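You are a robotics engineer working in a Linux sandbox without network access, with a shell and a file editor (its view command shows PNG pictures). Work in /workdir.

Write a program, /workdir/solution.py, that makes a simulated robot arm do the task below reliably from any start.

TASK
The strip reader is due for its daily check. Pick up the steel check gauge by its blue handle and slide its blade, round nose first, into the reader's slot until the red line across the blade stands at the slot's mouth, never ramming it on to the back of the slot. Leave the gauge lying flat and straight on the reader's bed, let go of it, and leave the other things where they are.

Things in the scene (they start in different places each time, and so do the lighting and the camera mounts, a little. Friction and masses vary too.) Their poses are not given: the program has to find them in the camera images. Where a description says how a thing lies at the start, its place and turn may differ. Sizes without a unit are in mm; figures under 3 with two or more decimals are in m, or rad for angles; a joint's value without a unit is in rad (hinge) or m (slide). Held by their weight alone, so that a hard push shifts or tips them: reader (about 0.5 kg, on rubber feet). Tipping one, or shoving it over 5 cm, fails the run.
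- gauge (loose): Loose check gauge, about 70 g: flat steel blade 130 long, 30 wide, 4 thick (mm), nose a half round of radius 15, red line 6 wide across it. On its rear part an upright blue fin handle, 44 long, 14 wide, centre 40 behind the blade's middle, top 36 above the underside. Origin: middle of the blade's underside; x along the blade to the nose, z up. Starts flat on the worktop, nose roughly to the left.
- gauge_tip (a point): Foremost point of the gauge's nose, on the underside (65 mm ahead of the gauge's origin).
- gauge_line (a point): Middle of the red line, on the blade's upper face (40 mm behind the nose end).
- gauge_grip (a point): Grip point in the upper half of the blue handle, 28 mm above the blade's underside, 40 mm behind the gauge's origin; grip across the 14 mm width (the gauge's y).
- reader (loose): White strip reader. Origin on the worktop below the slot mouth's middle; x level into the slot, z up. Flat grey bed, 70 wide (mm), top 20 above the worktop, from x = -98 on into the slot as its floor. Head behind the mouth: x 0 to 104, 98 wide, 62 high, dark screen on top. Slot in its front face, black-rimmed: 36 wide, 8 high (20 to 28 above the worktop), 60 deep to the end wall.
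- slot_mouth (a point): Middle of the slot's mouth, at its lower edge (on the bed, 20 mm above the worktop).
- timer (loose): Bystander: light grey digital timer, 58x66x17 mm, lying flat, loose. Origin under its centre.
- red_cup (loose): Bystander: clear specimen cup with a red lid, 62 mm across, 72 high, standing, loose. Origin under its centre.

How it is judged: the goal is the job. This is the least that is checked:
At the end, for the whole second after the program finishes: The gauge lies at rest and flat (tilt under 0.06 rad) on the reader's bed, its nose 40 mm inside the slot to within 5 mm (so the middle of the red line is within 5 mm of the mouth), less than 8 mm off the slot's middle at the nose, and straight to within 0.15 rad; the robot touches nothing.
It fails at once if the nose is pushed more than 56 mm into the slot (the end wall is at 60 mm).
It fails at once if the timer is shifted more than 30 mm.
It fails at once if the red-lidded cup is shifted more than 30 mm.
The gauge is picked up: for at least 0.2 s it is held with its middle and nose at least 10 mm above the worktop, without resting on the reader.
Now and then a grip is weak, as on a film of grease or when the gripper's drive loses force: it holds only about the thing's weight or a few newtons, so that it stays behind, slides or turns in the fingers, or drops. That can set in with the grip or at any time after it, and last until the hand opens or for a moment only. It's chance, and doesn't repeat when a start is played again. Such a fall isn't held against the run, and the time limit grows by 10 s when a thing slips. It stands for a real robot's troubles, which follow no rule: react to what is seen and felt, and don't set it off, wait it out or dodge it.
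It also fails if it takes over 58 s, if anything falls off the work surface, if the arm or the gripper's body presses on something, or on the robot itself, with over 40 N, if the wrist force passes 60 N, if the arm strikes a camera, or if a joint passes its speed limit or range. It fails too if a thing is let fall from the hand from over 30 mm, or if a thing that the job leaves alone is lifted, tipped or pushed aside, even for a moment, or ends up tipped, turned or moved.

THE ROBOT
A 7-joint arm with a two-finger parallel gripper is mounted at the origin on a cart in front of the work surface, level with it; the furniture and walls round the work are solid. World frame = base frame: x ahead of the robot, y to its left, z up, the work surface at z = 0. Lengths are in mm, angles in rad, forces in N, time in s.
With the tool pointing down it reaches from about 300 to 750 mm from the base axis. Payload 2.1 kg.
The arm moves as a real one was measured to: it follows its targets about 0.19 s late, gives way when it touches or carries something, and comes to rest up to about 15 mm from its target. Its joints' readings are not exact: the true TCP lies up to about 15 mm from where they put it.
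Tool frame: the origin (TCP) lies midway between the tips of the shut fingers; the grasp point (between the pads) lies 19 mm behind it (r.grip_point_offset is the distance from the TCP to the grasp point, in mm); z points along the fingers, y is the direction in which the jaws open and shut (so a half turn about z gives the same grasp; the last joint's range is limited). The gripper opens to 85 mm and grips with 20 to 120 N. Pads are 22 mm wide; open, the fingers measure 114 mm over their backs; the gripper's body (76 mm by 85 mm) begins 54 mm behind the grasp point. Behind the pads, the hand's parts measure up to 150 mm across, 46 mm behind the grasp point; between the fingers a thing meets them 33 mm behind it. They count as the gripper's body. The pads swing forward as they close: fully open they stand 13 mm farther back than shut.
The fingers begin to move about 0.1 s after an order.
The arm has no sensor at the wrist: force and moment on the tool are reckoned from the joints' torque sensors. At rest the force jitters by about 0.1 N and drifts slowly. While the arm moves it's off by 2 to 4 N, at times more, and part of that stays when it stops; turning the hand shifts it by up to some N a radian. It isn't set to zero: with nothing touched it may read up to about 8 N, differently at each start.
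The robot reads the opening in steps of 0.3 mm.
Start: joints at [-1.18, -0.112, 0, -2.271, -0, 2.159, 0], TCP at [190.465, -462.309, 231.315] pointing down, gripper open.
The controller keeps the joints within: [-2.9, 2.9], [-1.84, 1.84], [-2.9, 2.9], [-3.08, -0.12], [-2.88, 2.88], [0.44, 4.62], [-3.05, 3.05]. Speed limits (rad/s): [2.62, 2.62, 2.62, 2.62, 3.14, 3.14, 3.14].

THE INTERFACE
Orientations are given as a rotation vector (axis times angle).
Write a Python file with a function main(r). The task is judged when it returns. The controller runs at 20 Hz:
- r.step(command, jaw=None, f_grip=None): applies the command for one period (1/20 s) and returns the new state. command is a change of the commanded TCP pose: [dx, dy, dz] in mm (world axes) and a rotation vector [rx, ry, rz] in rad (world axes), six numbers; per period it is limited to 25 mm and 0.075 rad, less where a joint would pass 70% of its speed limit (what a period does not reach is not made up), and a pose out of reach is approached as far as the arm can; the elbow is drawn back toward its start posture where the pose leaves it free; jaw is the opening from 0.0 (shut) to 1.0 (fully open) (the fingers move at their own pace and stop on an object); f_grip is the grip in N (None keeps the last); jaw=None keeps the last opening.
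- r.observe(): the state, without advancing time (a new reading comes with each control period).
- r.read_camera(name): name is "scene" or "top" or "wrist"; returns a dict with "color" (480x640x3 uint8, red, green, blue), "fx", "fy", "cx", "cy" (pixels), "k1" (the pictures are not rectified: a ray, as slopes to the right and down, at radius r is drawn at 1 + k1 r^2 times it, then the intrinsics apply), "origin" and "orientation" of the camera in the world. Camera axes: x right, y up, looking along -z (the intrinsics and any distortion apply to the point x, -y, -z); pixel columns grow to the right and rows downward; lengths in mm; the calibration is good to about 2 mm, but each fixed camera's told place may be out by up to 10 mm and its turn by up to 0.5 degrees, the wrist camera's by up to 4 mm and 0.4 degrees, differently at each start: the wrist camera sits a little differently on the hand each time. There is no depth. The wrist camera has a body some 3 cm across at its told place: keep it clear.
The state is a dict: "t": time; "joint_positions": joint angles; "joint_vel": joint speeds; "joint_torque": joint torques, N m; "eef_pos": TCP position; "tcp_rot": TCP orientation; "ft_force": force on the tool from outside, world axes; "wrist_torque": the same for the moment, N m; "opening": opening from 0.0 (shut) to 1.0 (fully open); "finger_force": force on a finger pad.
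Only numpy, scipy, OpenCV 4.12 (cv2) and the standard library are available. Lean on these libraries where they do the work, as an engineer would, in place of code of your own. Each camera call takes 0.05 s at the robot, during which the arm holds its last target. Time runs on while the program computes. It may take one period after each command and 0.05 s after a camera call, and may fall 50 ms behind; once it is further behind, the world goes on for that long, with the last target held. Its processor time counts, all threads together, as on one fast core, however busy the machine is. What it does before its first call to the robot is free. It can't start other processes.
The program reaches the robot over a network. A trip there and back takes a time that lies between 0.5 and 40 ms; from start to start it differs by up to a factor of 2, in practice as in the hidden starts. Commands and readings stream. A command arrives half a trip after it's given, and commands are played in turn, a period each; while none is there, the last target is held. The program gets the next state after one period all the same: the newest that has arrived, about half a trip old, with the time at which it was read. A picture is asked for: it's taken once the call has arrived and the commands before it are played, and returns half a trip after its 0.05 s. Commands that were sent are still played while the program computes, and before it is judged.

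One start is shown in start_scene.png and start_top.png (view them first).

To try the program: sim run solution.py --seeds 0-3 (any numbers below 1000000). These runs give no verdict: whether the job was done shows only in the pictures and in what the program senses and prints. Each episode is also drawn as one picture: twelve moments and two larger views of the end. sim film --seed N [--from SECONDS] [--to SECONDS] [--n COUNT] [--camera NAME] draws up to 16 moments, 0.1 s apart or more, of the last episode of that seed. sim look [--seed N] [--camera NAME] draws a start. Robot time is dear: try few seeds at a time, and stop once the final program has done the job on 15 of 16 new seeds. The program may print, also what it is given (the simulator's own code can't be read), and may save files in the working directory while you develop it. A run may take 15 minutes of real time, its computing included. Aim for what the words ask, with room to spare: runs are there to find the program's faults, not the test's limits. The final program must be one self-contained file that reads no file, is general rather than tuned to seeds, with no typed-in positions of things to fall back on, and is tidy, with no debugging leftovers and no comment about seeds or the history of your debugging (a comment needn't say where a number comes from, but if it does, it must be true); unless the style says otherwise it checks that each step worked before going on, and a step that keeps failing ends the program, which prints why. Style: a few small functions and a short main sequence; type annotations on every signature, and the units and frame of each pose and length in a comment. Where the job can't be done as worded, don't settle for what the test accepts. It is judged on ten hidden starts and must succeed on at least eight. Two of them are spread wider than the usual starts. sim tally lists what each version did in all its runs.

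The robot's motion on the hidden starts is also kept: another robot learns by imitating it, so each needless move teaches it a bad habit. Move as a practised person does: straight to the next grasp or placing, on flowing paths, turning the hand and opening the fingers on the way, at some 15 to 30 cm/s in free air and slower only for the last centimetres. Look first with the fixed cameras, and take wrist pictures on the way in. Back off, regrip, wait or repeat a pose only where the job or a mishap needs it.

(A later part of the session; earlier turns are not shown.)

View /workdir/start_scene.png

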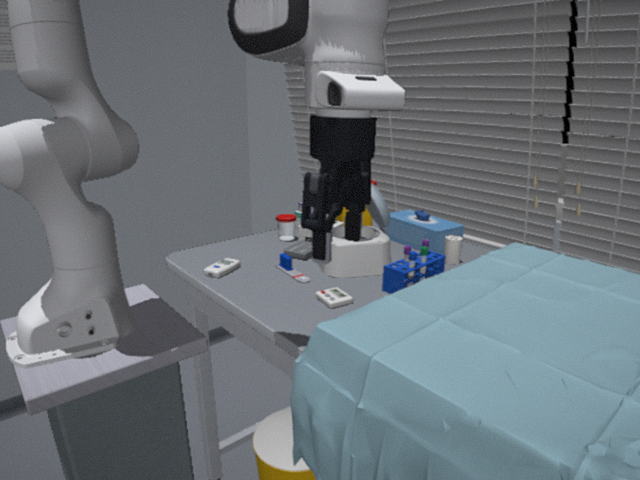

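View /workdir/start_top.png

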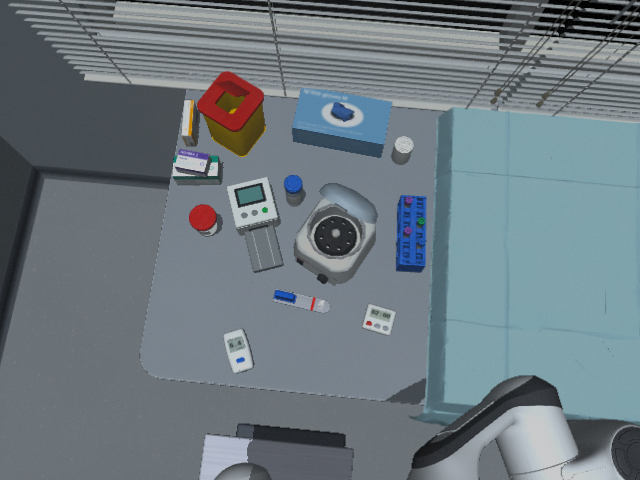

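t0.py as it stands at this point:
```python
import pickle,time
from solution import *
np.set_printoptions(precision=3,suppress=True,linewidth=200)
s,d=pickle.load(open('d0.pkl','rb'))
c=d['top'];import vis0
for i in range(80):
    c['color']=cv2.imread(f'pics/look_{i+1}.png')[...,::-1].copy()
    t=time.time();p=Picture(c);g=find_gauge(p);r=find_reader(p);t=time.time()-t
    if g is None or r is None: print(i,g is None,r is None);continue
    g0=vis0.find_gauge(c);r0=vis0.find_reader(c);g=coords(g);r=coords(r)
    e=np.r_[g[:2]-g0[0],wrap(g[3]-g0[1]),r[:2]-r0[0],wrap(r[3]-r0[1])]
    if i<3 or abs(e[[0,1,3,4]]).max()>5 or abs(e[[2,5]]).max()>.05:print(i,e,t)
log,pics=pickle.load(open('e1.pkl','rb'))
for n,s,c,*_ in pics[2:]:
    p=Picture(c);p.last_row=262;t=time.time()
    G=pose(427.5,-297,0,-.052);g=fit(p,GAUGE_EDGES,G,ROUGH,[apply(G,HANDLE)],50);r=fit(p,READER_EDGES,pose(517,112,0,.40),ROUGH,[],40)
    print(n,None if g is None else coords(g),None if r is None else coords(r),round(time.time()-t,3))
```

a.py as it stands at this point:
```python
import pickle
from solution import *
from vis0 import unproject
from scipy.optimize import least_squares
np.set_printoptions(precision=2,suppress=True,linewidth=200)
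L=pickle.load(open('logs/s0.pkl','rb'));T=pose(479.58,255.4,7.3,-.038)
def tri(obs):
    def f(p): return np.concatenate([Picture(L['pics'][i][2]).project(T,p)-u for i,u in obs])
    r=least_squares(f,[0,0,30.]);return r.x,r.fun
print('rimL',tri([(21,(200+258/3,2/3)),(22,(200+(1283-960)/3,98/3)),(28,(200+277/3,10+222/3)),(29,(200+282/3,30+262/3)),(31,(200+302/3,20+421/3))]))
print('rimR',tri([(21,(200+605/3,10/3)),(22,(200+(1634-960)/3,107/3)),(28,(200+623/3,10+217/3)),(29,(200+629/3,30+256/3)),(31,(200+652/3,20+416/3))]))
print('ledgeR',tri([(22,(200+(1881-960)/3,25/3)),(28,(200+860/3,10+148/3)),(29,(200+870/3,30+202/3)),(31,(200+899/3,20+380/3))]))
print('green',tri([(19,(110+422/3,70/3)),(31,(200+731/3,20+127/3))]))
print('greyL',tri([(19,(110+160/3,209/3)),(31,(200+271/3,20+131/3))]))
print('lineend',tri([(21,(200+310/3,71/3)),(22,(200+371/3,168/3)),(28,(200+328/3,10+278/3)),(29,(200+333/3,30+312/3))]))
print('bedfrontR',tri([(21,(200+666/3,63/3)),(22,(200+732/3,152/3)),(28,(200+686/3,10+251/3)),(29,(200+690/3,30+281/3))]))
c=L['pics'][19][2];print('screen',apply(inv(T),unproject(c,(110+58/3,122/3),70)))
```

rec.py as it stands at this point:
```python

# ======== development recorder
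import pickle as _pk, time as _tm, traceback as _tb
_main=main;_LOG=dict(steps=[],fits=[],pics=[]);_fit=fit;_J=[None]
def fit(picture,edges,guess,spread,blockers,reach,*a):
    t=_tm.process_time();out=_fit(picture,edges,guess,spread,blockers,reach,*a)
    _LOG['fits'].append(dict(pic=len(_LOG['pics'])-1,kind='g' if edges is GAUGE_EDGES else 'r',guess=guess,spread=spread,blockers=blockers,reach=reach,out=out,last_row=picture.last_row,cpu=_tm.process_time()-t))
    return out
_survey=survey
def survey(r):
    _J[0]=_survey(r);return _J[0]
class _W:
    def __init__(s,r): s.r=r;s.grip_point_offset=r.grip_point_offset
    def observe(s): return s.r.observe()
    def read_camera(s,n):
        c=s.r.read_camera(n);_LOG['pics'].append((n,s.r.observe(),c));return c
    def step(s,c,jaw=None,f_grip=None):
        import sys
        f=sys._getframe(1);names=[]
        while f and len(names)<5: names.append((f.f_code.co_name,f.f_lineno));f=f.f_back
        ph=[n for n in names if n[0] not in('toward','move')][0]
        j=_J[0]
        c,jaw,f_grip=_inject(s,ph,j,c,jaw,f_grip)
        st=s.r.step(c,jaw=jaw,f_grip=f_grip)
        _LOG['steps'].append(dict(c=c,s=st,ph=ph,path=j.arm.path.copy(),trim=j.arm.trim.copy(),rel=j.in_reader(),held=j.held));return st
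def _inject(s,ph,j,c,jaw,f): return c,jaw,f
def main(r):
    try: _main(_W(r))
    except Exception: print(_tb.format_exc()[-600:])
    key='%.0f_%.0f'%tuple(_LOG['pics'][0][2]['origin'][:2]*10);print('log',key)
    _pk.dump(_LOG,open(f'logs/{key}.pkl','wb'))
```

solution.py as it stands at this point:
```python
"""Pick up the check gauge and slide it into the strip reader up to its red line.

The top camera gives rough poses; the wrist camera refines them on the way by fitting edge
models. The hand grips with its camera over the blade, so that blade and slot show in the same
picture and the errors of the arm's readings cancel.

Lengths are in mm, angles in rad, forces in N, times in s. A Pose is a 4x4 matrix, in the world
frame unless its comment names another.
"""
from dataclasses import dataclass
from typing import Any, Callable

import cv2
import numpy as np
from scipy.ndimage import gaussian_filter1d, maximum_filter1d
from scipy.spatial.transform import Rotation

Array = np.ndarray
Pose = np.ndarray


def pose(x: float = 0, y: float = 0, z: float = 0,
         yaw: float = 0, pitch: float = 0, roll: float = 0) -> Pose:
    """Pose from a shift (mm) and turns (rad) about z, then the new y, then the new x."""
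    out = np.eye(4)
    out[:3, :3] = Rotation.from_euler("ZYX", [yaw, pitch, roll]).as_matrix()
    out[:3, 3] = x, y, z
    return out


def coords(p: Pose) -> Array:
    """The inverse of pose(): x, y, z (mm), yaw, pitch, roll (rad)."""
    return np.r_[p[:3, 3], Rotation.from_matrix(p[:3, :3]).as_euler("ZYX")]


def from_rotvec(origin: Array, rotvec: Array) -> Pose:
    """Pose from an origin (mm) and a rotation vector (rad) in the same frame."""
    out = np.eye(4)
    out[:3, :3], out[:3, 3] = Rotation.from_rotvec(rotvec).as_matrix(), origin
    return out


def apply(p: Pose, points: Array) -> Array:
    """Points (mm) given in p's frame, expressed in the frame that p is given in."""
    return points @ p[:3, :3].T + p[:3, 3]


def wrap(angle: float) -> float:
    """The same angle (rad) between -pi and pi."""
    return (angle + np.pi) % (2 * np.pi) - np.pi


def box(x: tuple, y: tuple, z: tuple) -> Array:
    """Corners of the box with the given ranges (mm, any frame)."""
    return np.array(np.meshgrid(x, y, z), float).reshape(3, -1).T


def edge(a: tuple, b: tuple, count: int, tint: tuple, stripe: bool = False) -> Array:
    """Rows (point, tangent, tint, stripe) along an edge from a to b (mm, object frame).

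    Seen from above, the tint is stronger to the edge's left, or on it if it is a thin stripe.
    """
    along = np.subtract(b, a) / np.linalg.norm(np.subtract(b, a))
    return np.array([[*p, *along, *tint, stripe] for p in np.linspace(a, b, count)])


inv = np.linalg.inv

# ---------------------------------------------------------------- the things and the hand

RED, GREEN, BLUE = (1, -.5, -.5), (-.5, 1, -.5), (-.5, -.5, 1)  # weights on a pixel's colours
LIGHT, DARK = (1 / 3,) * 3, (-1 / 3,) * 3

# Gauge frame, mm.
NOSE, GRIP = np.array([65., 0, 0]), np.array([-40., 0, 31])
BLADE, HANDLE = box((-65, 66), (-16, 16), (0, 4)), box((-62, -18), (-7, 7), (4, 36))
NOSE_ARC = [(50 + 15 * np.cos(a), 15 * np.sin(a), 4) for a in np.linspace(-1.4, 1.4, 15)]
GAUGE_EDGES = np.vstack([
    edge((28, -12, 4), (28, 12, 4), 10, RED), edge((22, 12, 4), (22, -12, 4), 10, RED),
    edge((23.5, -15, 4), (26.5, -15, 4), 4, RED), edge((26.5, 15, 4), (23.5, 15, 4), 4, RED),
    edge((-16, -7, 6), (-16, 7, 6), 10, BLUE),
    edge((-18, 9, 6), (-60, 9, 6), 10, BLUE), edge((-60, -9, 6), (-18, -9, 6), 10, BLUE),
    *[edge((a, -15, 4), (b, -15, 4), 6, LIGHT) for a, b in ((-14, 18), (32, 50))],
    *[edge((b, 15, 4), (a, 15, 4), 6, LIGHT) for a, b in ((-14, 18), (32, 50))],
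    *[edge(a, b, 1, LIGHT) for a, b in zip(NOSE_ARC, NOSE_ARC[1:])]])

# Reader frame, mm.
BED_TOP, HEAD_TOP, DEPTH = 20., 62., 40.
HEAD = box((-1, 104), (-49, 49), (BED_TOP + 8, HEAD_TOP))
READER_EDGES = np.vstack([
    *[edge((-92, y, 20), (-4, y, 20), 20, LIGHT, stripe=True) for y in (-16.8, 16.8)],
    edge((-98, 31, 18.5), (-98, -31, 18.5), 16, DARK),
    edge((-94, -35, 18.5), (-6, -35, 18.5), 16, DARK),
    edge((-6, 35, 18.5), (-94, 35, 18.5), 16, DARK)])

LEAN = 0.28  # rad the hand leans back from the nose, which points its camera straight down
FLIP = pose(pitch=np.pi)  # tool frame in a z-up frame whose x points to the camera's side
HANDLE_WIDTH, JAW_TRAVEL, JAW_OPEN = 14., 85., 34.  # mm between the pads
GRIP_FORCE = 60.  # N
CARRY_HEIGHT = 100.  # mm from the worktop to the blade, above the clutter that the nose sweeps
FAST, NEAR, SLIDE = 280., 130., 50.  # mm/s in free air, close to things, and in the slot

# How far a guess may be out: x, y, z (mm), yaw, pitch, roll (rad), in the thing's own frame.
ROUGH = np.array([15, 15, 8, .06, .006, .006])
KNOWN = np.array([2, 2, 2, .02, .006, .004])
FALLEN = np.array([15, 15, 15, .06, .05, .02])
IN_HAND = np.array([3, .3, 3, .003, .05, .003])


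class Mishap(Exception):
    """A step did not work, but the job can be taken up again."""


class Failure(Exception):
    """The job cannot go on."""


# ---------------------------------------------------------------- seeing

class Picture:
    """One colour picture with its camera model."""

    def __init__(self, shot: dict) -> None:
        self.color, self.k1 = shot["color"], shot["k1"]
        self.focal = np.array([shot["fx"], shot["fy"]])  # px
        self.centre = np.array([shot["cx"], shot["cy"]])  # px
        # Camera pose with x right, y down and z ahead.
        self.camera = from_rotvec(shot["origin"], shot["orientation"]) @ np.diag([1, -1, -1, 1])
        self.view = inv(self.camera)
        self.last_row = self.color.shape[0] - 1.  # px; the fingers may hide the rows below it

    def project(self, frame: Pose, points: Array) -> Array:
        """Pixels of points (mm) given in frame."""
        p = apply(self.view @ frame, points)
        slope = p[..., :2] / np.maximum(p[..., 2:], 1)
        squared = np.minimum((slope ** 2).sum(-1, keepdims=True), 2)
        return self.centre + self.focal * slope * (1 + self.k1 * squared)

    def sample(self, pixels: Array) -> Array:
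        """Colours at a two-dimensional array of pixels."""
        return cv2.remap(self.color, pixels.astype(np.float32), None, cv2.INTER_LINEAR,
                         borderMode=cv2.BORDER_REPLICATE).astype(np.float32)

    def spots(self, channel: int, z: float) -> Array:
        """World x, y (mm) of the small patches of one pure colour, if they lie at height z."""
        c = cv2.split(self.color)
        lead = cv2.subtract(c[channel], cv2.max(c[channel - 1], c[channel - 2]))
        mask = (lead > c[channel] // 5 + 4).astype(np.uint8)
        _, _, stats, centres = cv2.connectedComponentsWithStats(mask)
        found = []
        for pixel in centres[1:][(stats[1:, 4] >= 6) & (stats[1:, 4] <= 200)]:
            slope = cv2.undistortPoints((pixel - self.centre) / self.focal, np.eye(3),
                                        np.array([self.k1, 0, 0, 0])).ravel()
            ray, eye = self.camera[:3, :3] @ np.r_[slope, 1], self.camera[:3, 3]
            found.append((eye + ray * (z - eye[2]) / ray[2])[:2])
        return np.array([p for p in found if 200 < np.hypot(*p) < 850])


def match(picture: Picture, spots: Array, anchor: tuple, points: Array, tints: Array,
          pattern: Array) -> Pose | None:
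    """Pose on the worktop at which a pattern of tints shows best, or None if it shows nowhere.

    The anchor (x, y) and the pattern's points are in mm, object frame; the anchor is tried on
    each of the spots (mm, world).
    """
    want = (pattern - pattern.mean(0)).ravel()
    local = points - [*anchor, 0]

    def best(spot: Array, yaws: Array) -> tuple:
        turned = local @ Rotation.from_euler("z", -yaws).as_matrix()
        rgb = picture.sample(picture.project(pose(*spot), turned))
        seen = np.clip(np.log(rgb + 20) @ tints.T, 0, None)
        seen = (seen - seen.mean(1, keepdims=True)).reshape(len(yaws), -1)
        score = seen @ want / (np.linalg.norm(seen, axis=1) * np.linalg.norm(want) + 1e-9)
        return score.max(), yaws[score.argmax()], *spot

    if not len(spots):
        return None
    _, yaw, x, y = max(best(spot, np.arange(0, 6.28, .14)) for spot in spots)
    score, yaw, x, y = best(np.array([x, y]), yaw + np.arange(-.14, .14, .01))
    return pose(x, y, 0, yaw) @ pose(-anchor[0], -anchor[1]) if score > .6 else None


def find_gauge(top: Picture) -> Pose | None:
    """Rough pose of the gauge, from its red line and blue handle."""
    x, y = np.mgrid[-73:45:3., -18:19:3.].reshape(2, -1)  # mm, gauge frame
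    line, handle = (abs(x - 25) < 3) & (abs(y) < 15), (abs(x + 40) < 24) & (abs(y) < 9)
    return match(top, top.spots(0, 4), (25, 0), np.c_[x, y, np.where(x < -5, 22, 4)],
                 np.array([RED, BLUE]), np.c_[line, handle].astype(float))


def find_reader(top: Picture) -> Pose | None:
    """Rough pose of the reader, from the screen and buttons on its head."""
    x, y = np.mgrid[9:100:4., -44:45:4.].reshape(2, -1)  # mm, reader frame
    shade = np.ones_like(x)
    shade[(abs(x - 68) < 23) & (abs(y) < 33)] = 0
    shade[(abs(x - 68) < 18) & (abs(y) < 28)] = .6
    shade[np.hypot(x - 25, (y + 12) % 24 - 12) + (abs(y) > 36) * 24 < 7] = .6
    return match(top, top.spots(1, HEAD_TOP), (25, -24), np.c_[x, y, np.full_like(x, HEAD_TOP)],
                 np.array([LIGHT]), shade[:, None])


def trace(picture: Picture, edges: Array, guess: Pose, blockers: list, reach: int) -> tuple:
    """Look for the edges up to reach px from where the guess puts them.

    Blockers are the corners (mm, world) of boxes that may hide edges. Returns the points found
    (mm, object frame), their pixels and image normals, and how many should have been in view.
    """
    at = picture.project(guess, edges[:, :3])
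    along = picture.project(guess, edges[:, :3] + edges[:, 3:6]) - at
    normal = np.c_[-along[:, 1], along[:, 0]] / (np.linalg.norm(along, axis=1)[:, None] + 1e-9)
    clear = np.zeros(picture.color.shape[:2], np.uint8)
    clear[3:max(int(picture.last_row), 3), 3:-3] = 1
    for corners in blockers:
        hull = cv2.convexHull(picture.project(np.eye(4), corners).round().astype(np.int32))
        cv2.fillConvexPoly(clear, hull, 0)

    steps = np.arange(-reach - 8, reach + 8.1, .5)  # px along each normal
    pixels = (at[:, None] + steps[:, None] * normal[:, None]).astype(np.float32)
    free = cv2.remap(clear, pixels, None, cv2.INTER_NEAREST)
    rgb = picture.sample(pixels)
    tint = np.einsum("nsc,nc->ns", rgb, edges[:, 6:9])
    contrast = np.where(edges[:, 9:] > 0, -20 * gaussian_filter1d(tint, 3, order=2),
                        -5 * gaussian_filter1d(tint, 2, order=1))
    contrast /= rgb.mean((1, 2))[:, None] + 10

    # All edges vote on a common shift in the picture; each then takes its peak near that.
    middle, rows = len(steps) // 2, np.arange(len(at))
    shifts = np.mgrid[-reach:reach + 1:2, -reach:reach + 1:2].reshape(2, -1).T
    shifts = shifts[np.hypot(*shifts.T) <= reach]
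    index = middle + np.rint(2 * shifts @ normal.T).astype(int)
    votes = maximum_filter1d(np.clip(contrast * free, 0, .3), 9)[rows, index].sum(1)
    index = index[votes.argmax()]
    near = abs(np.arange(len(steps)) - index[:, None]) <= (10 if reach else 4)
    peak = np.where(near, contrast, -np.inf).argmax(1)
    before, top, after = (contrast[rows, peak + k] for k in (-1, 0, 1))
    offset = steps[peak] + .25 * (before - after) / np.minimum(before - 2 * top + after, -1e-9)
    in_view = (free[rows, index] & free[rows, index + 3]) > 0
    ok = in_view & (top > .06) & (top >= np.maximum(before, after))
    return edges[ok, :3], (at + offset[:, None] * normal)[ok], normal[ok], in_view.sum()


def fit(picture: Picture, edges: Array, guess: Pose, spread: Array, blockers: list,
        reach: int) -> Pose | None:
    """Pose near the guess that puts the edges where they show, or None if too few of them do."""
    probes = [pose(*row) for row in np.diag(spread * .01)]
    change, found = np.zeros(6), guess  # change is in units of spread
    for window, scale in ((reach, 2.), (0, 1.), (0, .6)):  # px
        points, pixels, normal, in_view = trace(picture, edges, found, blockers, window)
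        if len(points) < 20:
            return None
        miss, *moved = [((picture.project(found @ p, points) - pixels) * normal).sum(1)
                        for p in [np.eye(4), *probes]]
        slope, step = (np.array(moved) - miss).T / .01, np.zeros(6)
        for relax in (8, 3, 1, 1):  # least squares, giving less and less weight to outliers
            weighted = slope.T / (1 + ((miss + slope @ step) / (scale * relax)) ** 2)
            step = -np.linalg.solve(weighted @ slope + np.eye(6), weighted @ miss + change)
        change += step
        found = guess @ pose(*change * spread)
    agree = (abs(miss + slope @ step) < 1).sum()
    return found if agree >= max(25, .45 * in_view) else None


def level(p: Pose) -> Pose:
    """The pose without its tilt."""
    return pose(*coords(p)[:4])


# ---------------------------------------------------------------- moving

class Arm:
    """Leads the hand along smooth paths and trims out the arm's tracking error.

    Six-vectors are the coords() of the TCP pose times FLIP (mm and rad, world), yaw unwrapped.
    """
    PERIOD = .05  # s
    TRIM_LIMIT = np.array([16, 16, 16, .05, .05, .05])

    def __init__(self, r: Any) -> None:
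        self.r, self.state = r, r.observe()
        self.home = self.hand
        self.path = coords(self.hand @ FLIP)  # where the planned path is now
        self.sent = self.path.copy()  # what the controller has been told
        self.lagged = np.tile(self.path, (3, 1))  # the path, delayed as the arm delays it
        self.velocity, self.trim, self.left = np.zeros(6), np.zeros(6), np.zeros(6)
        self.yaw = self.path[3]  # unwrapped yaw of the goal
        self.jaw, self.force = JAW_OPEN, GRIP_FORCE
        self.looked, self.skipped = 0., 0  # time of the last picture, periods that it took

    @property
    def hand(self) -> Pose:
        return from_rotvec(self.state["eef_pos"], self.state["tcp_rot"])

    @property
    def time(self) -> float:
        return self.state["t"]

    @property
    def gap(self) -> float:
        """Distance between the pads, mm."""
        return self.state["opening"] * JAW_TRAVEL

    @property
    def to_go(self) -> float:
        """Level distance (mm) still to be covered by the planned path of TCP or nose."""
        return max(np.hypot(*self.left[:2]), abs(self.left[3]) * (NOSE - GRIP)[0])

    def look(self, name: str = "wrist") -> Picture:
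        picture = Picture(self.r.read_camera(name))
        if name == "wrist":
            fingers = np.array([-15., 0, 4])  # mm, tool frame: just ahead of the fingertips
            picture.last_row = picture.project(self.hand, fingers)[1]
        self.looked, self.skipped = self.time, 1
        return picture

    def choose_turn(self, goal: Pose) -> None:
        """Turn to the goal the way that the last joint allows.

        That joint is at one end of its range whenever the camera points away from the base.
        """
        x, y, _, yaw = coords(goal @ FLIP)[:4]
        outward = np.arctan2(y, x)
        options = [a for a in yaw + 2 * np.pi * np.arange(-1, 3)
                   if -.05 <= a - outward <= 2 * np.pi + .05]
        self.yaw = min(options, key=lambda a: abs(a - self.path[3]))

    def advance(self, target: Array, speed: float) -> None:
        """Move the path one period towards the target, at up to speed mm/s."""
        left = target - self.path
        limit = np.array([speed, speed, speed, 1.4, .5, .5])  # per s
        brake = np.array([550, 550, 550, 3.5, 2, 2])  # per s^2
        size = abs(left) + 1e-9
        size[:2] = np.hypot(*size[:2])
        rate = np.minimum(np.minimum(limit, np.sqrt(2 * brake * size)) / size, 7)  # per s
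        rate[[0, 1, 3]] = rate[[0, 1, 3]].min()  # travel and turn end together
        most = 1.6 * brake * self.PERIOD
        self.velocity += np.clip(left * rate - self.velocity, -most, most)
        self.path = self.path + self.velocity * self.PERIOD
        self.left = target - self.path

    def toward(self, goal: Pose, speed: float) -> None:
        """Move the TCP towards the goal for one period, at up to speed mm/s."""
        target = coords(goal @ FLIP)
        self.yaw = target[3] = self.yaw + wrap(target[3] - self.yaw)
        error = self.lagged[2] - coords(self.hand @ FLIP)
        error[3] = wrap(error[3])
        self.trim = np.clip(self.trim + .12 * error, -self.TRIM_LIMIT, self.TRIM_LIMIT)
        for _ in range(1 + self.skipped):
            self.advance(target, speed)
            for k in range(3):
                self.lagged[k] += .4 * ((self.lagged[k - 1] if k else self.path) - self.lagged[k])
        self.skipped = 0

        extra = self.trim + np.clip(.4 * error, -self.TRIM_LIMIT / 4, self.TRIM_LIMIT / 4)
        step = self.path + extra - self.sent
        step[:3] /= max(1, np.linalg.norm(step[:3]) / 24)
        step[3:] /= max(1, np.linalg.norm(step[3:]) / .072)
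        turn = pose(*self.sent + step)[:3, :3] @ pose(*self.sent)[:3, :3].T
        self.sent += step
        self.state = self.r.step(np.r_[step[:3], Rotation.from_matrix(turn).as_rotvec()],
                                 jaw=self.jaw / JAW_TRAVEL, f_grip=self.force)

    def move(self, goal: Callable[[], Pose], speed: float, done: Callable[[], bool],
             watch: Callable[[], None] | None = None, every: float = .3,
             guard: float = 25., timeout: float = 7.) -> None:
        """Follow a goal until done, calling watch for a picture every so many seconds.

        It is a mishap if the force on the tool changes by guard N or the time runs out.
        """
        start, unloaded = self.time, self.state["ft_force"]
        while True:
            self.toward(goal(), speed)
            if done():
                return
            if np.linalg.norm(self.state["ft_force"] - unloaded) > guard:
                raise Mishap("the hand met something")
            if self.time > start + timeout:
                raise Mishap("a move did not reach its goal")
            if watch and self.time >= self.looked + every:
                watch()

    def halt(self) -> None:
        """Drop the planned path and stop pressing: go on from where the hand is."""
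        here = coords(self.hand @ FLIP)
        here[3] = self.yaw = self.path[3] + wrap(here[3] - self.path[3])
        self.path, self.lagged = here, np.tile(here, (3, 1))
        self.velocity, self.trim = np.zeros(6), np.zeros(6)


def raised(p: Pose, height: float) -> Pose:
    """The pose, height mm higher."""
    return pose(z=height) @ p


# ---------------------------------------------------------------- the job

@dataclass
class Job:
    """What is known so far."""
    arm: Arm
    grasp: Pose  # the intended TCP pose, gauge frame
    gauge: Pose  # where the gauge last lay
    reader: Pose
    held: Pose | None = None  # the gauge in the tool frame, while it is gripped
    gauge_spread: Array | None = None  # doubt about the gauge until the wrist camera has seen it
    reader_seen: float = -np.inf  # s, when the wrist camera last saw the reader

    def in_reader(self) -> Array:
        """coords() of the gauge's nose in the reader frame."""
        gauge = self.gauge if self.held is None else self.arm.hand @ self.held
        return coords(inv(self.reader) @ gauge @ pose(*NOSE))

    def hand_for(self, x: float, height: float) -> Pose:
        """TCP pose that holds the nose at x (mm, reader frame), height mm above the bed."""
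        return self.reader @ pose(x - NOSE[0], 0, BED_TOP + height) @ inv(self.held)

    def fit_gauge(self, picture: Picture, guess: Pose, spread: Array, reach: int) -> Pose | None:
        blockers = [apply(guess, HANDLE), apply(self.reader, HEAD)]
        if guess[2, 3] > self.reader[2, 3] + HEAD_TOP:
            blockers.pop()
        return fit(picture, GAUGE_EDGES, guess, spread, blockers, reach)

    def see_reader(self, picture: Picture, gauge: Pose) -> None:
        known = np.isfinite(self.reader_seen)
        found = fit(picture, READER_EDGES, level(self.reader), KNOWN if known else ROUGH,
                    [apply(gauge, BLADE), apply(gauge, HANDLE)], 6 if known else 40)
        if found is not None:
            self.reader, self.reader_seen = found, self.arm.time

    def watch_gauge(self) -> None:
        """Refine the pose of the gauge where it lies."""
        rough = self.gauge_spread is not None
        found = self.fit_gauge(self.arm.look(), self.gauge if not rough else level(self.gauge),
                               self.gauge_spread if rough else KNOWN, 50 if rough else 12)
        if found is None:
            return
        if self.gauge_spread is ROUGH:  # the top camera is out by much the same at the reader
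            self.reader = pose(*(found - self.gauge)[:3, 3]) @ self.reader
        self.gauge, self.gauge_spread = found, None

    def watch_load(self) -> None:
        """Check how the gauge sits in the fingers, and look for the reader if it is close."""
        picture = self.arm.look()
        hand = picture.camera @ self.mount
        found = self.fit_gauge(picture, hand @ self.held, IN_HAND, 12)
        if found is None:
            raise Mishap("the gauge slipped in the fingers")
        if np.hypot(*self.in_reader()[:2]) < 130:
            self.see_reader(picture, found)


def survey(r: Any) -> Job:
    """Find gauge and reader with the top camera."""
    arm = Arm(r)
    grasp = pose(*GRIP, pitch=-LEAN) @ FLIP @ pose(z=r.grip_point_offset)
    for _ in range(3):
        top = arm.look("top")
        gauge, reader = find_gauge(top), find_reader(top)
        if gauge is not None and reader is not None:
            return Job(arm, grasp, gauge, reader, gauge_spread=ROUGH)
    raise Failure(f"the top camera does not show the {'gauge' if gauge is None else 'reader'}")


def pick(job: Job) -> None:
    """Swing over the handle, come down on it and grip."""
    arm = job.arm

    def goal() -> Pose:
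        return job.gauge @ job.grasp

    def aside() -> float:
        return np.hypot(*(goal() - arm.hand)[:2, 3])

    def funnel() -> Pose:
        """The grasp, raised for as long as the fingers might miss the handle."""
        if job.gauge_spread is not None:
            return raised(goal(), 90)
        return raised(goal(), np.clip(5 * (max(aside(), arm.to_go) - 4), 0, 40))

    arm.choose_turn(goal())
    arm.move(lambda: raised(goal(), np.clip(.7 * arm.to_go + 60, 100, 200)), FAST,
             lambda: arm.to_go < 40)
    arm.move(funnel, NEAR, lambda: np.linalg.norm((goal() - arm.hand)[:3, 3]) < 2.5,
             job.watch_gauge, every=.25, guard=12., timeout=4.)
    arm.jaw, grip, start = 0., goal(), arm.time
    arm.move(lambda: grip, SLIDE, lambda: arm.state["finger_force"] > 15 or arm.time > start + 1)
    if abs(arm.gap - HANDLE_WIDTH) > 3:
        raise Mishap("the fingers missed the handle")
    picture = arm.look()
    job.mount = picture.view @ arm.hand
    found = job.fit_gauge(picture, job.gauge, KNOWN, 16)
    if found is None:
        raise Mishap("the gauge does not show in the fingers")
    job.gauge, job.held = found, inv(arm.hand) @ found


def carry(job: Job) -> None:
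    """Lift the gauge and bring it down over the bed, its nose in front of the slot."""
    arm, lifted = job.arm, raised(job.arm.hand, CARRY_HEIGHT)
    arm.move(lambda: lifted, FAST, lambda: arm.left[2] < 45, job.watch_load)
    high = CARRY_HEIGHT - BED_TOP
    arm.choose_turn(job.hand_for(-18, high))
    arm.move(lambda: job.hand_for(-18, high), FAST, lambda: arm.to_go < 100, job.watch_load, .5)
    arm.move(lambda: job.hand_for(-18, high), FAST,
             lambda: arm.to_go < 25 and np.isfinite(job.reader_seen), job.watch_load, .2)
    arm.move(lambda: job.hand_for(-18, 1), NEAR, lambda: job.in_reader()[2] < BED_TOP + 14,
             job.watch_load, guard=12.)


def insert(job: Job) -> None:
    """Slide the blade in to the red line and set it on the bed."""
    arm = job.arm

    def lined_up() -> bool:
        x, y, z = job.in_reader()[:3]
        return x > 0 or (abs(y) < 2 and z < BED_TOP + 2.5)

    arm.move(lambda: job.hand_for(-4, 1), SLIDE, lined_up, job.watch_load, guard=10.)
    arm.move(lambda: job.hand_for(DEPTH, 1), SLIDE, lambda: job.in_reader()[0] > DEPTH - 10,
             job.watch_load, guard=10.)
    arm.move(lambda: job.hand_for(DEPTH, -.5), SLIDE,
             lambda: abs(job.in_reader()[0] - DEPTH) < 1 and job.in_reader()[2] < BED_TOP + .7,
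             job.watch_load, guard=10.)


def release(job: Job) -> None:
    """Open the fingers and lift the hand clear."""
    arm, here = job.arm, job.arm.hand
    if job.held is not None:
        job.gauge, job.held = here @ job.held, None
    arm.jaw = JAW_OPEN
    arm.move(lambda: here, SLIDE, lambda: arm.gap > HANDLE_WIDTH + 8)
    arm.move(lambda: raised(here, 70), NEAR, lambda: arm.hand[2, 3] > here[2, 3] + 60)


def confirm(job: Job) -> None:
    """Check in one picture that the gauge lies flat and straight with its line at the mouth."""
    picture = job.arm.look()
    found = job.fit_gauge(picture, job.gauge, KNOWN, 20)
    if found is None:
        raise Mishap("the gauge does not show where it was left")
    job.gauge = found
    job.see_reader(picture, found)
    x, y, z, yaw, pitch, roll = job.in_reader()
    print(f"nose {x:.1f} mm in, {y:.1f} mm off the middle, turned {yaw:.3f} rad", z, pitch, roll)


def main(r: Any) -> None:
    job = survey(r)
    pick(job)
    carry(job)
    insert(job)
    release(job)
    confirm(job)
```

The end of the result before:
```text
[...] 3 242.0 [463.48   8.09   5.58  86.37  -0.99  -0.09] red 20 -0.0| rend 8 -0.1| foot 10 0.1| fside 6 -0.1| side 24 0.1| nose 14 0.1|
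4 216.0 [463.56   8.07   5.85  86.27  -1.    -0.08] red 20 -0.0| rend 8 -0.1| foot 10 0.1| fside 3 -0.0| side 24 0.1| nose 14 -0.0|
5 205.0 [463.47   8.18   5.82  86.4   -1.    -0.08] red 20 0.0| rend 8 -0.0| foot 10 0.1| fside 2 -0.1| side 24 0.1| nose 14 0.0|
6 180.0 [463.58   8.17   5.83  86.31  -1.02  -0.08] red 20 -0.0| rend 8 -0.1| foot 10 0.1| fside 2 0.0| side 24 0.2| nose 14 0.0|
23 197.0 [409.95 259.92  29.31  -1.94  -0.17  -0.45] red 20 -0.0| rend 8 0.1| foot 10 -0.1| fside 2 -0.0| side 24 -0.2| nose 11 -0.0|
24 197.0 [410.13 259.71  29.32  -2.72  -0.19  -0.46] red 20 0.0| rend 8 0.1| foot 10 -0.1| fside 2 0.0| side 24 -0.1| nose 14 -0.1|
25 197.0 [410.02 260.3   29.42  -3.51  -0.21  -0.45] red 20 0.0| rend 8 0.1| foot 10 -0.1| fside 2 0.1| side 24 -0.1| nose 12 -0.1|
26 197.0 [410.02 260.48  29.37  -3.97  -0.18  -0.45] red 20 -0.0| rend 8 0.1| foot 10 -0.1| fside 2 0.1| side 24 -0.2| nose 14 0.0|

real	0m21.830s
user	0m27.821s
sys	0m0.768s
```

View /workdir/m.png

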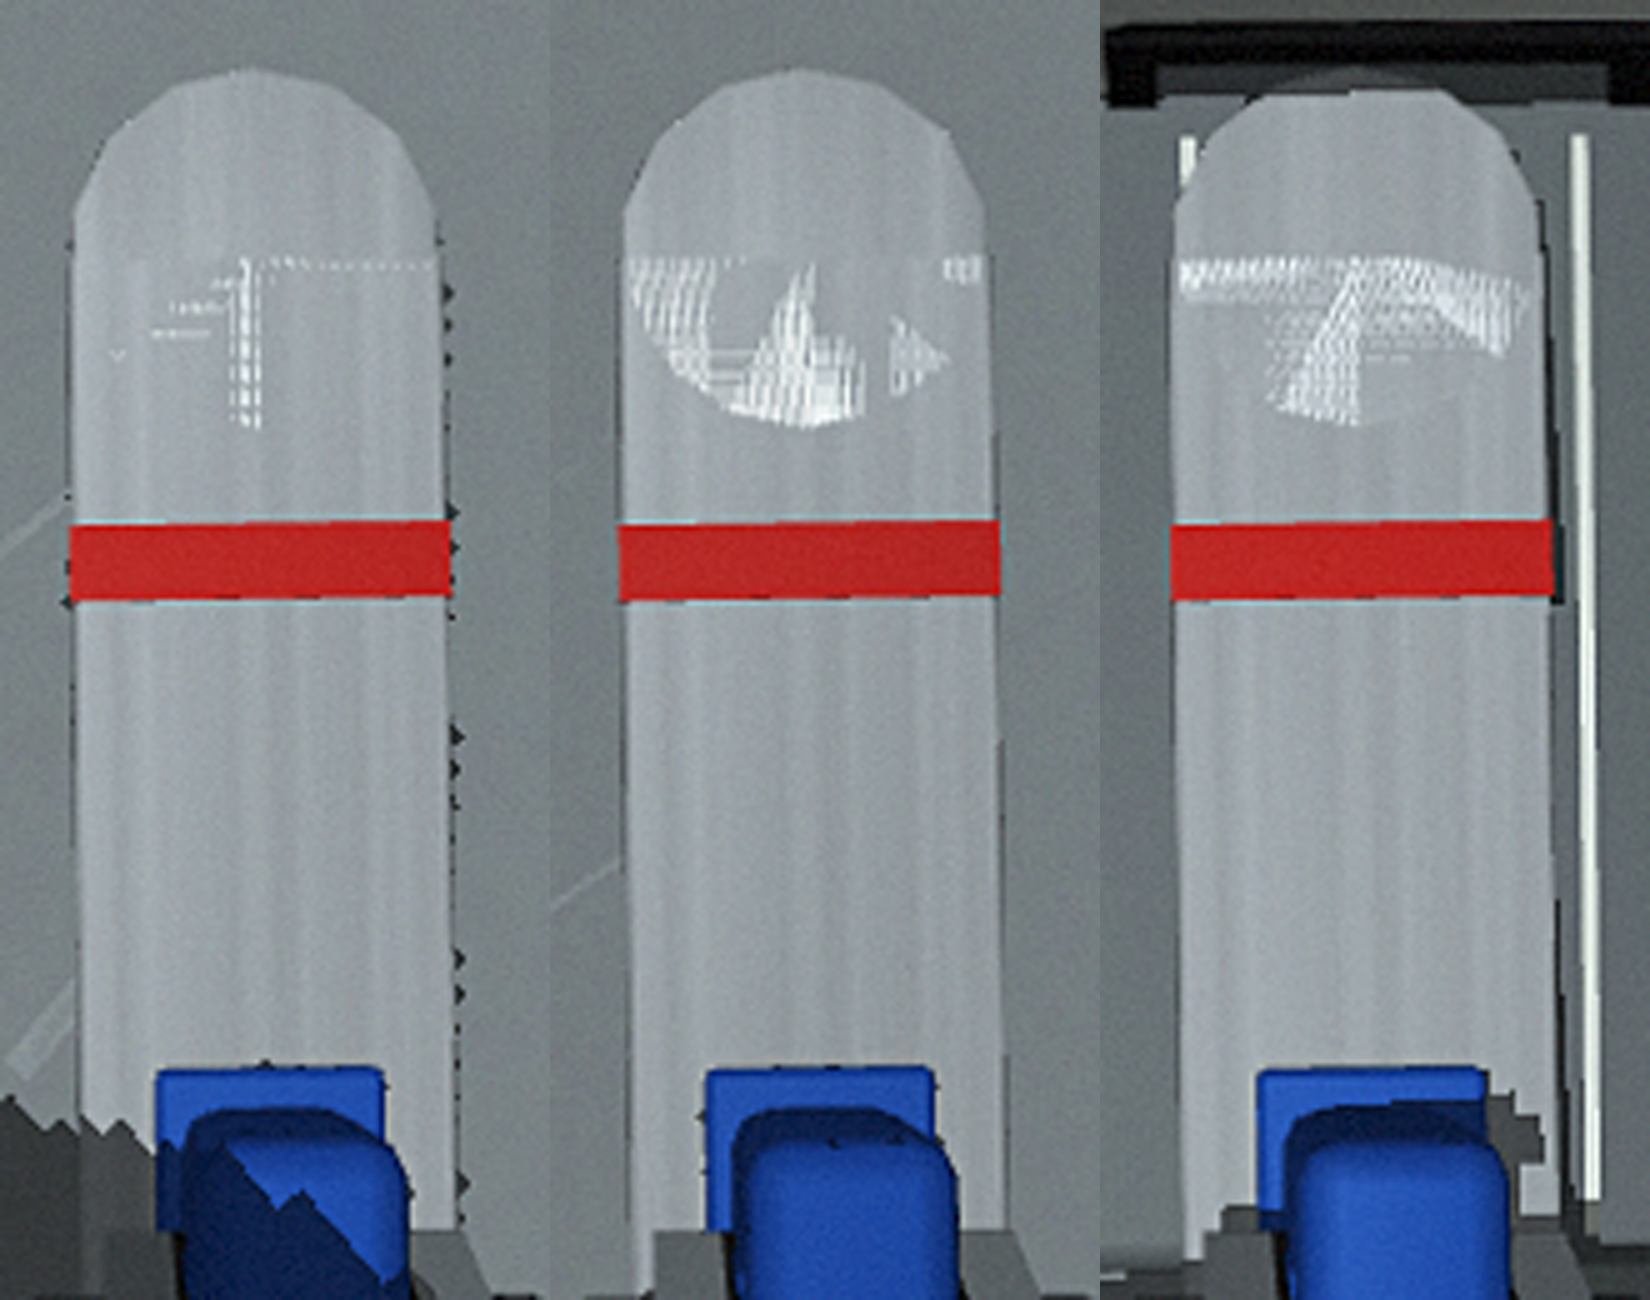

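```bash
cd /workdir; python3 - <<'E'
s=open('solution.py').read()
def rep(a,b):
    global s
    assert s.count(a)==1,a
    s=s.replace(a,b)
def between(a,b,new):
    global s
    i=s.index(a);j=s.index(b,i) if b else len(s)
    s=s[:i]+new+s[j:]
between("inv = np.linalg.inv","LEAN = 0.28",'''def arc(centre: tuple, radius: float, angles: Array, tint: tuple) -> Array:
    """Rows as from edge() round a level disc of the tint (mm and rad, object frame)."""
    return np.array([[*np.add(centre, [radius * c, radius * s, 0]), -s, c, 0, *tint, False]
                     for c, s in zip(np.cos(angles), np.sin(angles))])


def sides(x: tuple, y: float, z: float, count: int, tint: tuple) -> Array:
    """Rows as from edge() along both sides of a band of the tint, 2 y wide (mm, object frame)."""
    return np.vstack([edge((x[0], -y, z), (x[1], -y, z), count, tint),
                      edge((x[1], y, z), (x[0], y, z), count, tint)])


# ---------------------------------------------------------------- the things and the hand

RED, BLUE = (1, -.5, -.5), (-.5, -.5, 1)  # tints: weights on a pixel's red, green and blue
LIGHT, DARK = (1 / 3,) * 3, (-1 / 3,) * 3

# Gauge frame, mm. The edges are where they show in pictures, inside any bevel.
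NOSE, GRIP = np.array([65., 0, 0]), np.array([-40., 0, 32])
BLADE, HANDLE = box((-65, 66), (-16, 16), (0, 4)), box((-62, -18), (-7, 7), (4, 36))
GAUGE_EDGES = np.vstack([
    edge((28, -12, 4), (28, 12, 4), 10, RED), edge((22, 12, 4), (22, -12, 4), 10, RED),
    sides((23.5, 26.5), 15.2, 4, 4, RED),  # the red line
    edge((-15.3, -7, 6), (-15.3, 7, 6), 10, BLUE),
    sides((-60, -26), 8.9, 6, 6, BLUE), sides((-23, -17), 8.9, 6, 4, BLUE),  # the handle's foot
    sides((-14, 18), 14.7, 4, 8, LIGHT), sides((32, 50), 14.7, 4, 5, LIGHT),
    arc((50, 0, 4), 14.5, np.linspace(-1.3, 1.3, 14), LIGHT)])  # the blade

# Reader frame, mm.
BED_TOP, HEAD_TOP = 20., 62.
DEPTH, DOCK = 40., -18.  # x of the nose when the job is done, and as it comes down to the bed
HEAD = box((-1, 104), (-49, 49), (BED_TOP + 8, HEAD_TOP))
READER_EDGES = np.vstack([
    *[edge((-92, y, 20), (-6, y, 20), 20, LIGHT, stripe=True) for y in (-16, 16)],  # guide lines
    sides((-94, -6), 34.8, 18.5, 12, DARK), edge((-97, 31, 18.5), (-97, -31, 18.5), 10, DARK),
    edge((0, 21, 32.7), (0, -21, 32.7), 14, LIGHT),  # top of the slot's black rim
    edge((0, 44, 54.1), (0, -44, 54.1), 20, LIGHT),  # ledge above it
    sides((8, 60), 48.7, 59, 10, LIGHT), edge((45.6, 30, 62.5), (45.6, -30, 62.5), 10, DARK),
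    *[arc((25.2, y, 62), 7, np.arange(0, 6.2, .63), DARK) for y in (-24, 0, 24)]])  # buttons

''')
rep("Pose = np.ndarray\n","Pose = np.ndarray\ninv = np.linalg.inv\n")
between("FAST, NEAR, SLIDE","class Mishap",'''FAST, NEAR, SLIDE = 280., 170., 55.  # mm/s in free air, close to things, and in the slot

# How far a guess may be out: x, y, z (mm), yaw, pitch, roll (rad), in the thing's own frame.
ROUGH = np.array([15, 15, 8, .06, .012, .012])
FALLEN = np.array([15, 15, 15, .08, .09, .045])
KNOWN = np.array([3, 3, 2, .02, .004, .004])
IN_HAND = np.array([3, .3, 2, .003, .03, .003])
IN_SLOT = np.array([3, .3, .5, .003, .003, .003])
SAGGED = np.array([10, .3, 10, .003, .1, .003])


''')
rep("(stats[1:, 4] <= 200)","(stats[1:, 4] <= 1200)")
rep("""    in_view = (free[rows, index] & free[rows, index + 3]) > 0
""","""    inner = index - 3 * edges[:, 9].astype(int)
    in_view = (free[rows, inner] & free[rows, index + 3]) > 0
""")
rep("if len(points) < 20:","if len(points) < 16:")
rep("max(25, .45 * in_view)","max(16, .45 * in_view)")
rep("""        self.last_row = self.color.shape[0] - 1.  # px; the fingers may hide the rows below it
""","""        self.last_row = self.color.shape[0] - 1.  # px; the fingers may hide the rows below it
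        self.hand = np.eye(4)  # TCP pose at the moment of a wrist picture
""")
rep("""        self.home = self.hand
""","""        self.home = self.hand
        self.mount = Picture(r.read_camera("wrist")).view @ self.hand  # TCP in the camera frame
""")
rep("""            fingers = np.array([-15., 0, 4])  # mm, tool frame: just ahead of the fingertips
            picture.last_row = picture.project(self.hand, fingers)[1]
""","""            fingers = np.array([-15., 0, 4])  # mm, tool frame: just ahead of the fingertips
            picture.hand = picture.camera @ self.mount
            picture.last_row = picture.project(picture.hand, fingers)[1]
""")
rep(".12 * error",".15 * error");rep("np.clip(.4 * error","np.clip(.6 * error")
rep('''def level(p: Pose) -> Pose:
    """The pose without its tilt."""
    return pose(*coords(p)[:4])


''','')
rep('''def raised(p: Pose, height: float) -> Pose:
    """The pose, height mm higher."""
    return pose(z=height) @ p


''','')
rep('''def wrap(''','''def raised(p: Pose, height: float) -> Pose:
    """The pose, height mm higher in the world."""
    return pose(z=height) @ p


def pivoted(p: Pose, point: Array, pitch: float) -> Pose:
    """The pose, tipped forward by pitch (rad) about a point (mm) given in its own frame."""
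    return p @ pose(*point, pitch=pitch) @ pose(*-point)


def wrap(''')
between("@dataclass\nclass Job",None,'''@dataclass
class Job:
    """What is known so far, kept up to date from wrist pictures."""
    arm: Arm
    grasp: Pose  # the intended TCP pose, gauge frame
    gauge: Pose  # where the gauge last lay
    reader: Pose
    doubt: Array  # how far the gauge's pose may be out until the wrist camera has seen it
    held: Pose | None = None  # the gauge in the tool frame, while it is gripped
    gauge_seen: bool = False
    reader_seen: float | None = None  # s, when the wrist camera last saw the reader

    def nose(self) -> Array:
        """coords() of the gauge's nose in the reader frame, z counted from the bed."""
        gauge = self.gauge if self.held is None else self.arm.hand @ self.held
        return coords(inv(self.reader @ pose(z=BED_TOP)) @ gauge @ pose(*NOSE))

    def on_bed(self) -> bool:
        """Whether the gauge is down on the bed and points into the slot."""
        x, y, z, yaw, pitch, _ = self.nose()
        return -25 < x < 60 and abs(y) < 8 and abs(z) < 6 and abs(yaw) < .25 and abs(pitch) < .1

    def place(self, x: float, height: float) -> Pose:
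        """Pose of the gauge with its nose at x (mm, reader frame), height mm above the bed."""
        return self.reader @ pose(x - NOSE[0], 0, BED_TOP + height)

    def hand_for(self, x: float, height: float) -> Pose:
        """TCP pose that holds the gauge at place(x, height)."""
        return self.place(x, height) @ inv(self.held)

    def fit_gauge(self, picture: Picture, guess: Pose, spread: Array, reach: int) -> Pose | None:
        blockers = [apply(guess, HANDLE)]
        if guess[2, 3] < self.reader[2, 3] + HEAD_TOP:
            blockers.append(apply(self.reader, HEAD))
        return fit(picture, GAUGE_EDGES, guess, spread, blockers, reach)

    def see_reader(self, picture: Picture, gauge: Pose) -> None:
        spread, reach = (ROUGH, 40) if self.reader_seen is None else (KNOWN, 12)
        blockers = [apply(gauge, BLADE), apply(gauge, HANDLE)]
        found = fit(picture, READER_EDGES, self.reader, spread, blockers, reach)
        if found is not None:
            self.reader, self.reader_seen = found, self.arm.time

    def watch_gauge(self) -> None:
        """Refine the pose of the gauge where it lies."""
        spread, reach = (self.doubt / 3, 12) if self.gauge_seen else (self.doubt, 50)
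        found = self.fit_gauge(self.arm.look(), self.gauge, spread, reach)
        if found is None:
            return
        if self.doubt is ROUGH:  # the top camera is out by much the same at the reader
            self.reader = pose(*(found - self.gauge)[:3, 3]) @ self.reader
        self.gauge, self.gauge_seen = found, True

    def watch_load(self) -> None:
        """Follow how the gauge sits in the fingers, and where the reader is once it is close."""
        if self.arm.gap < HANDLE_WIDTH - 5:
            raise Mishap("the gauge fell from the fingers")
        picture = self.arm.look()
        guess = picture.hand @ self.held
        in_slot = self.on_bed() and self.nose()[0] > 0
        found = self.fit_gauge(picture, guess, IN_SLOT if in_slot else IN_HAND, 16)
        for sag in () if in_slot else np.arange(0, 1.3, .15):
            if found is None:
                found = self.fit_gauge(picture, pivoted(guess, GRIP, sag), SAGGED, 40)
        if found is None:
            raise Mishap("the gauge no longer shows in the fingers")
        x, _, z = apply(inv(guess) @ found, NOSE) - NOSE
        if abs(x) > 1 or abs(z) > 2.5:
            self.held = inv(picture.hand) @ found
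        slip = self.grasp @ self.held
        if abs(coords(slip)[4]) > .2 or np.linalg.norm(apply(slip, GRIP) - GRIP) > 13:
            raise Mishap("the gauge slipped in the fingers")
        if np.hypot(*self.nose()[:2]) < 130:
            self.see_reader(picture, picture.hand @ self.held)


def survey(r: Any) -> Job:
    """Find gauge and reader with the top camera."""
    arm = Arm(r)
    grasp = pose(*GRIP, pitch=-LEAN) @ FLIP @ pose(z=r.grip_point_offset)
    for _ in range(3):
        top = arm.look("top")
        gauge, reader = find_gauge(top), find_reader(top)
        if gauge is not None and reader is not None:
            return Job(arm, grasp, gauge, reader, ROUGH)
    raise Failure(f"the top camera does not show the {'gauge' if gauge is None else 'reader'}")


def pick(job: Job) -> None:
    """Swing over the handle, come down on it and grip."""
    arm = job.arm

    def miss() -> Array:
        """From the TCP to where it grips (mm, world)."""
        return (job.gauge @ job.grasp - arm.hand)[:3, 3]

    def funnel() -> Pose:
        """The grasp, raised for as long as the fingers might miss the handle."""
        height = np.clip(5 * (max(np.hypot(*miss()[:2]), arm.to_go) - 5), 0, 40)
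        return raised(job.gauge @ job.grasp, height if job.gauge_seen else 90)

    arm.choose_turn(job.gauge @ job.grasp)
    arm.move(lambda: raised(job.gauge @ job.grasp, np.clip(.7 * arm.to_go + 60, 100, 200)), FAST,
             lambda: arm.to_go < 40)
    arm.move(funnel, NEAR, lambda: np.linalg.norm(miss()) < 3, job.watch_gauge, .25,
             guard=12, timeout=4)
    arm.jaw, start = 0., arm.time
    arm.move(lambda: job.gauge @ job.grasp, SLIDE,
             lambda: arm.state["finger_force"] > 15 or arm.time > start + .7)
    if abs(arm.gap - HANDLE_WIDTH) > 4:
        raise Mishap("the fingers missed the handle")
    picture = arm.look()
    found = job.fit_gauge(picture, job.gauge, job.doubt / 3, 20)
    if found is None:
        raise Mishap("the gauge does not show in the fingers")
    job.gauge, job.held = found, inv(picture.hand) @ found


def carry(job: Job) -> None:
    """Lift the gauge and bring it down over the bed, its nose in front of the slot."""
    arm, lifted = job.arm, raised(job.arm.hand, CARRY_HEIGHT - job.gauge[2, 3])

    def over_bed() -> Pose:
        return job.hand_for(DOCK, CARRY_HEIGHT - BED_TOP)

    arm.move(lambda: lifted, FAST, lambda: arm.left[2] < 40, job.watch_load)
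    arm.choose_turn(over_bed())
    arm.move(over_bed, FAST, lambda: arm.to_go < 100, job.watch_load, .5)
    arm.move(over_bed, FAST, lambda: arm.to_go < 25 and job.reader_seen is not None,
             job.watch_load, .25, timeout=3)
    arm.move(lambda: job.hand_for(DOCK, 1), NEAR, lambda: job.nose()[2] < 14, job.watch_load,
             guard=12, timeout=3)


def insert(job: Job) -> None:
    """Slide the blade in to the red line, skimming the bed, and set it down there."""
    arm = job.arm

    def lined_up() -> bool:
        x, y, z = job.nose()[:3]
        return job.reader_seen is not None and (x > 3 or (abs(y) < 2.5 and z < 2.5))

    def watch() -> None:
        job.watch_load()
        if arm.time > job.reader_seen + 1:
            raise Mishap("the reader no longer shows")
        if (inv(stood) @ job.reader)[0, 3] > 5:
            raise Mishap("the blade caught and is pushing the reader")

    waiting = max(job.nose()[0], -4)
    arm.move(lambda: job.hand_for(waiting, 1), SLIDE, lined_up, job.watch_load,
             guard=10, timeout=3)
    stood = job.reader
    arm.move(lambda: job.hand_for(DEPTH, 1), SLIDE, lambda: job.nose()[0] > DEPTH - 14, watch,
             guard=10, timeout=3)
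    arm.move(lambda: job.hand_for(DEPTH, -.5), SLIDE,
             lambda: abs(job.nose()[0] - DEPTH) < 1 and job.nose()[2] < 1.2, watch,
             guard=10, timeout=3)


def release(job: Job) -> None:
    """Open the fingers and lift the hand clear."""
    arm, here = job.arm, job.arm.hand
    if job.held is not None:
        job.gauge, job.held = here @ job.held, None
    arm.jaw, arm.force = JAW_OPEN, GRIP_FORCE
    arm.move(lambda: here, SLIDE, lambda: arm.gap > HANDLE_WIDTH + 8)
    arm.move(lambda: raised(here, 70), NEAR, lambda: arm.hand[2, 3] > here[2, 3] + 60)


def confirm(job: Job) -> None:
    """Check in one picture that the gauge lies flat and straight with its line at the mouth."""
    picture = job.arm.look()
    found = job.fit_gauge(picture, job.gauge, KNOWN, 20)
    if found is None:
        raise Mishap("the gauge does not show where it was left")
    job.gauge = found
    job.see_reader(picture, found)
    x, y, z, yaw = job.nose()[:4]
    report = f"the nose is {x:.1f} mm in, {y:.1f} mm off the middle and turned {yaw:.3f} rad"
    if not (job.on_bed() and abs(x - DEPTH) < 3 and abs(y) < 5 and abs(yaw) < .08):
        raise Mishap(report)
    print("Done:", report)


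def lay_down(job: Job) -> None:
    """Put a gauge that has slipped on the bed or back where it lay, whichever is nearer.

    Its nose lands first; the hand then swings down about the nose with a light grip.
    """
    arm, now = job.arm, job.arm.hand @ job.held
    places = [job.gauge] + ([] if job.reader_seen is None else [job.place(-8, 0)])
    place = min(places, key=lambda p: np.linalg.norm((p - now)[:2, 3]))
    grip = apply(inv(job.held) @ inv(job.grasp), GRIP)  # between the pads, mm, gauge frame
    sag = max(coords(job.grasp @ job.held)[4], 0)

    def hand_at(pitch: float, height: float) -> Pose:
        hand = place @ job.grasp
        shift = apply(pivoted(place, NOSE, pitch), grip) - apply(place, GRIP)
        return raised(pose(*shift) @ hand, height)

    if np.linalg.norm((place - now)[:2, 3]) > 50:
        clear = raised(arm.hand, max(CARRY_HEIGHT - apply(now, NOSE)[2], 0))
        arm.move(lambda: clear, FAST, lambda: arm.left[2] < 30)
        arm.choose_turn(hand_at(sag, 0))
        arm.move(lambda: hand_at(sag, CARRY_HEIGHT - place[2, 3]), FAST, lambda: arm.to_go < 20)
    arm.force = 20.
    for pitch in np.linspace(sag, 0, 6):
        arm.move(lambda: hand_at(pitch, 0), NEAR / 2, lambda: np.linalg.norm(arm.left[:3]) < 6)
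    arm.move(lambda: hand_at(0, 0), SLIDE, lambda: arm.hand[2, 3] < hand_at(0, 2)[2, 3], timeout=2)
    job.held = inv(arm.hand) @ place


def relocate(job: Job) -> None:
    """Find the gauge again, drawing the arm aside only for as long as no camera shows it."""
    arm = job.arm
    found = job.fit_gauge(arm.look(), job.gauge, FALLEN, 50)

    def search() -> None:
        nonlocal found
        for name in ("wrist", "top"):
            found = find_gauge(arm.look(name)) if found is None else found

    aside, start = arm.hand, arm.time
    aside[:3, 3] = arm.home[:3, 3]
    arm.yaw = arm.path[3]
    search()
    while found is None:
        if arm.time > start + 6:
            raise Failure("no camera shows the gauge lying upright")
        arm.toward(aside, FAST)
        if arm.time > arm.looked + .5:
            search()
    job.gauge, job.doubt, job.gauge_seen = found, FALLEN, False


def recover(job: Job) -> None:
    """After a mishap, get the gauge lying free with its pose known and the open hand above it."""
    job.arm.halt()
    if job.held is not None and job.arm.gap > HANDLE_WIDTH - 5:
        if not (job.on_bed() and job.nose()[0] > -10):
            try:
                lay_down(job)
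            except Mishap as mishap:
                print("While laying the gauge down,", mishap)
                job.arm.halt()
    release(job)
    relocate(job)
    job.reader_seen = None


def main(r: Any) -> None:
    try:
        job = survey(r)
        for attempt in range(4):
            try:
                if attempt:
                    recover(job)
                pick(job)
                if not job.on_bed():
                    carry(job)
                insert(job)
                release(job)
                confirm(job)
                return
            except Mishap as mishap:
                print(f"Attempt {attempt + 1}: {mishap}")
        job.arm.halt()
        raise Failure("every attempt went wrong")
    except Failure as failure:
        print("Stopped:", failure)
''')
open('solution.py','w').write(s)
E
sed -i 's/j.in_reader()/j.nose()/' rec.py
cat > t1.py <<'E'
import pickle
from solution import *
np.set_printoptions(precision=2,suppress=True,linewidth=200)
L=pickle.load(open('logs/s0.pkl','rb'));T=None
for f in L['fits']:
    p=Picture(L['pics'][f['pic']][2]);p.last_row=f['last_row']
    if f['kind']=='r':
        o=fit(p,READER_EDGES,f['guess'] if T is None else T,ROUGH if T is None else KNOWN,f['blockers'],40 if T is None else 12)
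        o2=fit(p,READER_EDGES,pose(485,245,0,-.06),ROUGH,f['blockers'],40)
        if o is not None:T=o
        print(f['pic'],*[None if q is None else coords(q)*[1,1,1,100,100,100] for q in(o,o2)])
E
python3 t1.py; python3 t0.py | head
```

```text
17 [476.87 257.76  11.2   -4.31  -1.66   0.5 ] [476.88 257.75  11.19  -4.34  -1.68   0.46]
18 [475.99 257.74  11.81  -4.09  -1.77   0.74] [475.91 257.92  11.75  -3.9   -1.53   1.17]
19 [475.44 257.45  11.27  -4.18  -1.85   1.  ] [475.33 257.66  11.14  -3.93  -1.46   1.5 ]
20 [474.79 256.53  10.93  -4.01  -1.8    1.12] [474.35 256.57  10.49  -3.98  -0.54   1.08]
21 [474.73 255.58  10.13  -3.84  -1.8    1.19] None
22 [474.65 255.48  10.24  -3.88  -1.82   1.34] [474.58 255.41   9.71  -4.02  -1.01   1.4 ]
23 [474.7  255.49  10.15  -3.9   -1.76   1.51] [474.63 255.43   9.61  -3.98  -1.     1.33]
24 [474.64 255.58  10.19  -3.92  -1.72   1.62] [474.57 255.46   9.61  -4.03  -0.94   1.29]
25 [474.62 255.71  10.2   -3.86  -1.69   1.73] [474.53 255.57   9.71  -4.02  -1.01   1.31]
26 [474.6  255.82  10.2   -3.82  -1.67   1.84] [474.56 255.67   9.72  -3.99  -1.04   1.37]
27 [474.62 255.87  10.23  -3.83  -1.64   1.89] [474.57 255.67   9.68  -4.05  -0.95   1.26]
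28 [475.01 255.68  10.66  -3.67  -1.53   1.95] [474.62 255.49  10.34  -3.92  -0.54   1.23]
29 [475.02 254.95  10.27  -3.06  -1.58   2.02] [474.81 254.83  10.23  -3.23  -1.16   1.68]
30 [475.04 254.77  10.33  -2.97  -1.6    2.13] [474.85 254.7   10.36  -3.09  -1.24   1.87]
31 [475.07 254.77  10.31  -2.97  -1.62   2.14] [474.92 254.65  10.3   -3.13  -1.3    1.76]
0 [-0.144  0.13  -0.008 -1.783 -0.078  0.002] 0.08842658996582031
1 [-0.035 -0.023  0.002 -1.842 -0.701 -0.011] 0.05924224853515625
2 [ 0.988  0.404  0.043 -1.645  0.295  0.   ] 0.057297468185424805
g230 [ 434.494 -300.804    4.703   -0.048   -0.001    0.001] None 0.043
g130 [ 435.13  -299.473    6.806   -0.048   -0.002   -0.002] None 0.034
scene None [513.711 117.763  13.032   0.442   0.004   0.005] 0.042
g70 [ 434.893 -299.237    6.002   -0.049    0.       0.002] None 0.035
mov [ 435.076 -298.903    6.327   -0.048   -0.003    0.002] None 0.033
mov [ 435.538 -298.58     5.692   -0.051   -0.001   -0.001] None 0.036
mov None [524.262 122.213   4.268   0.426   0.001   0.   ] 0.036
```

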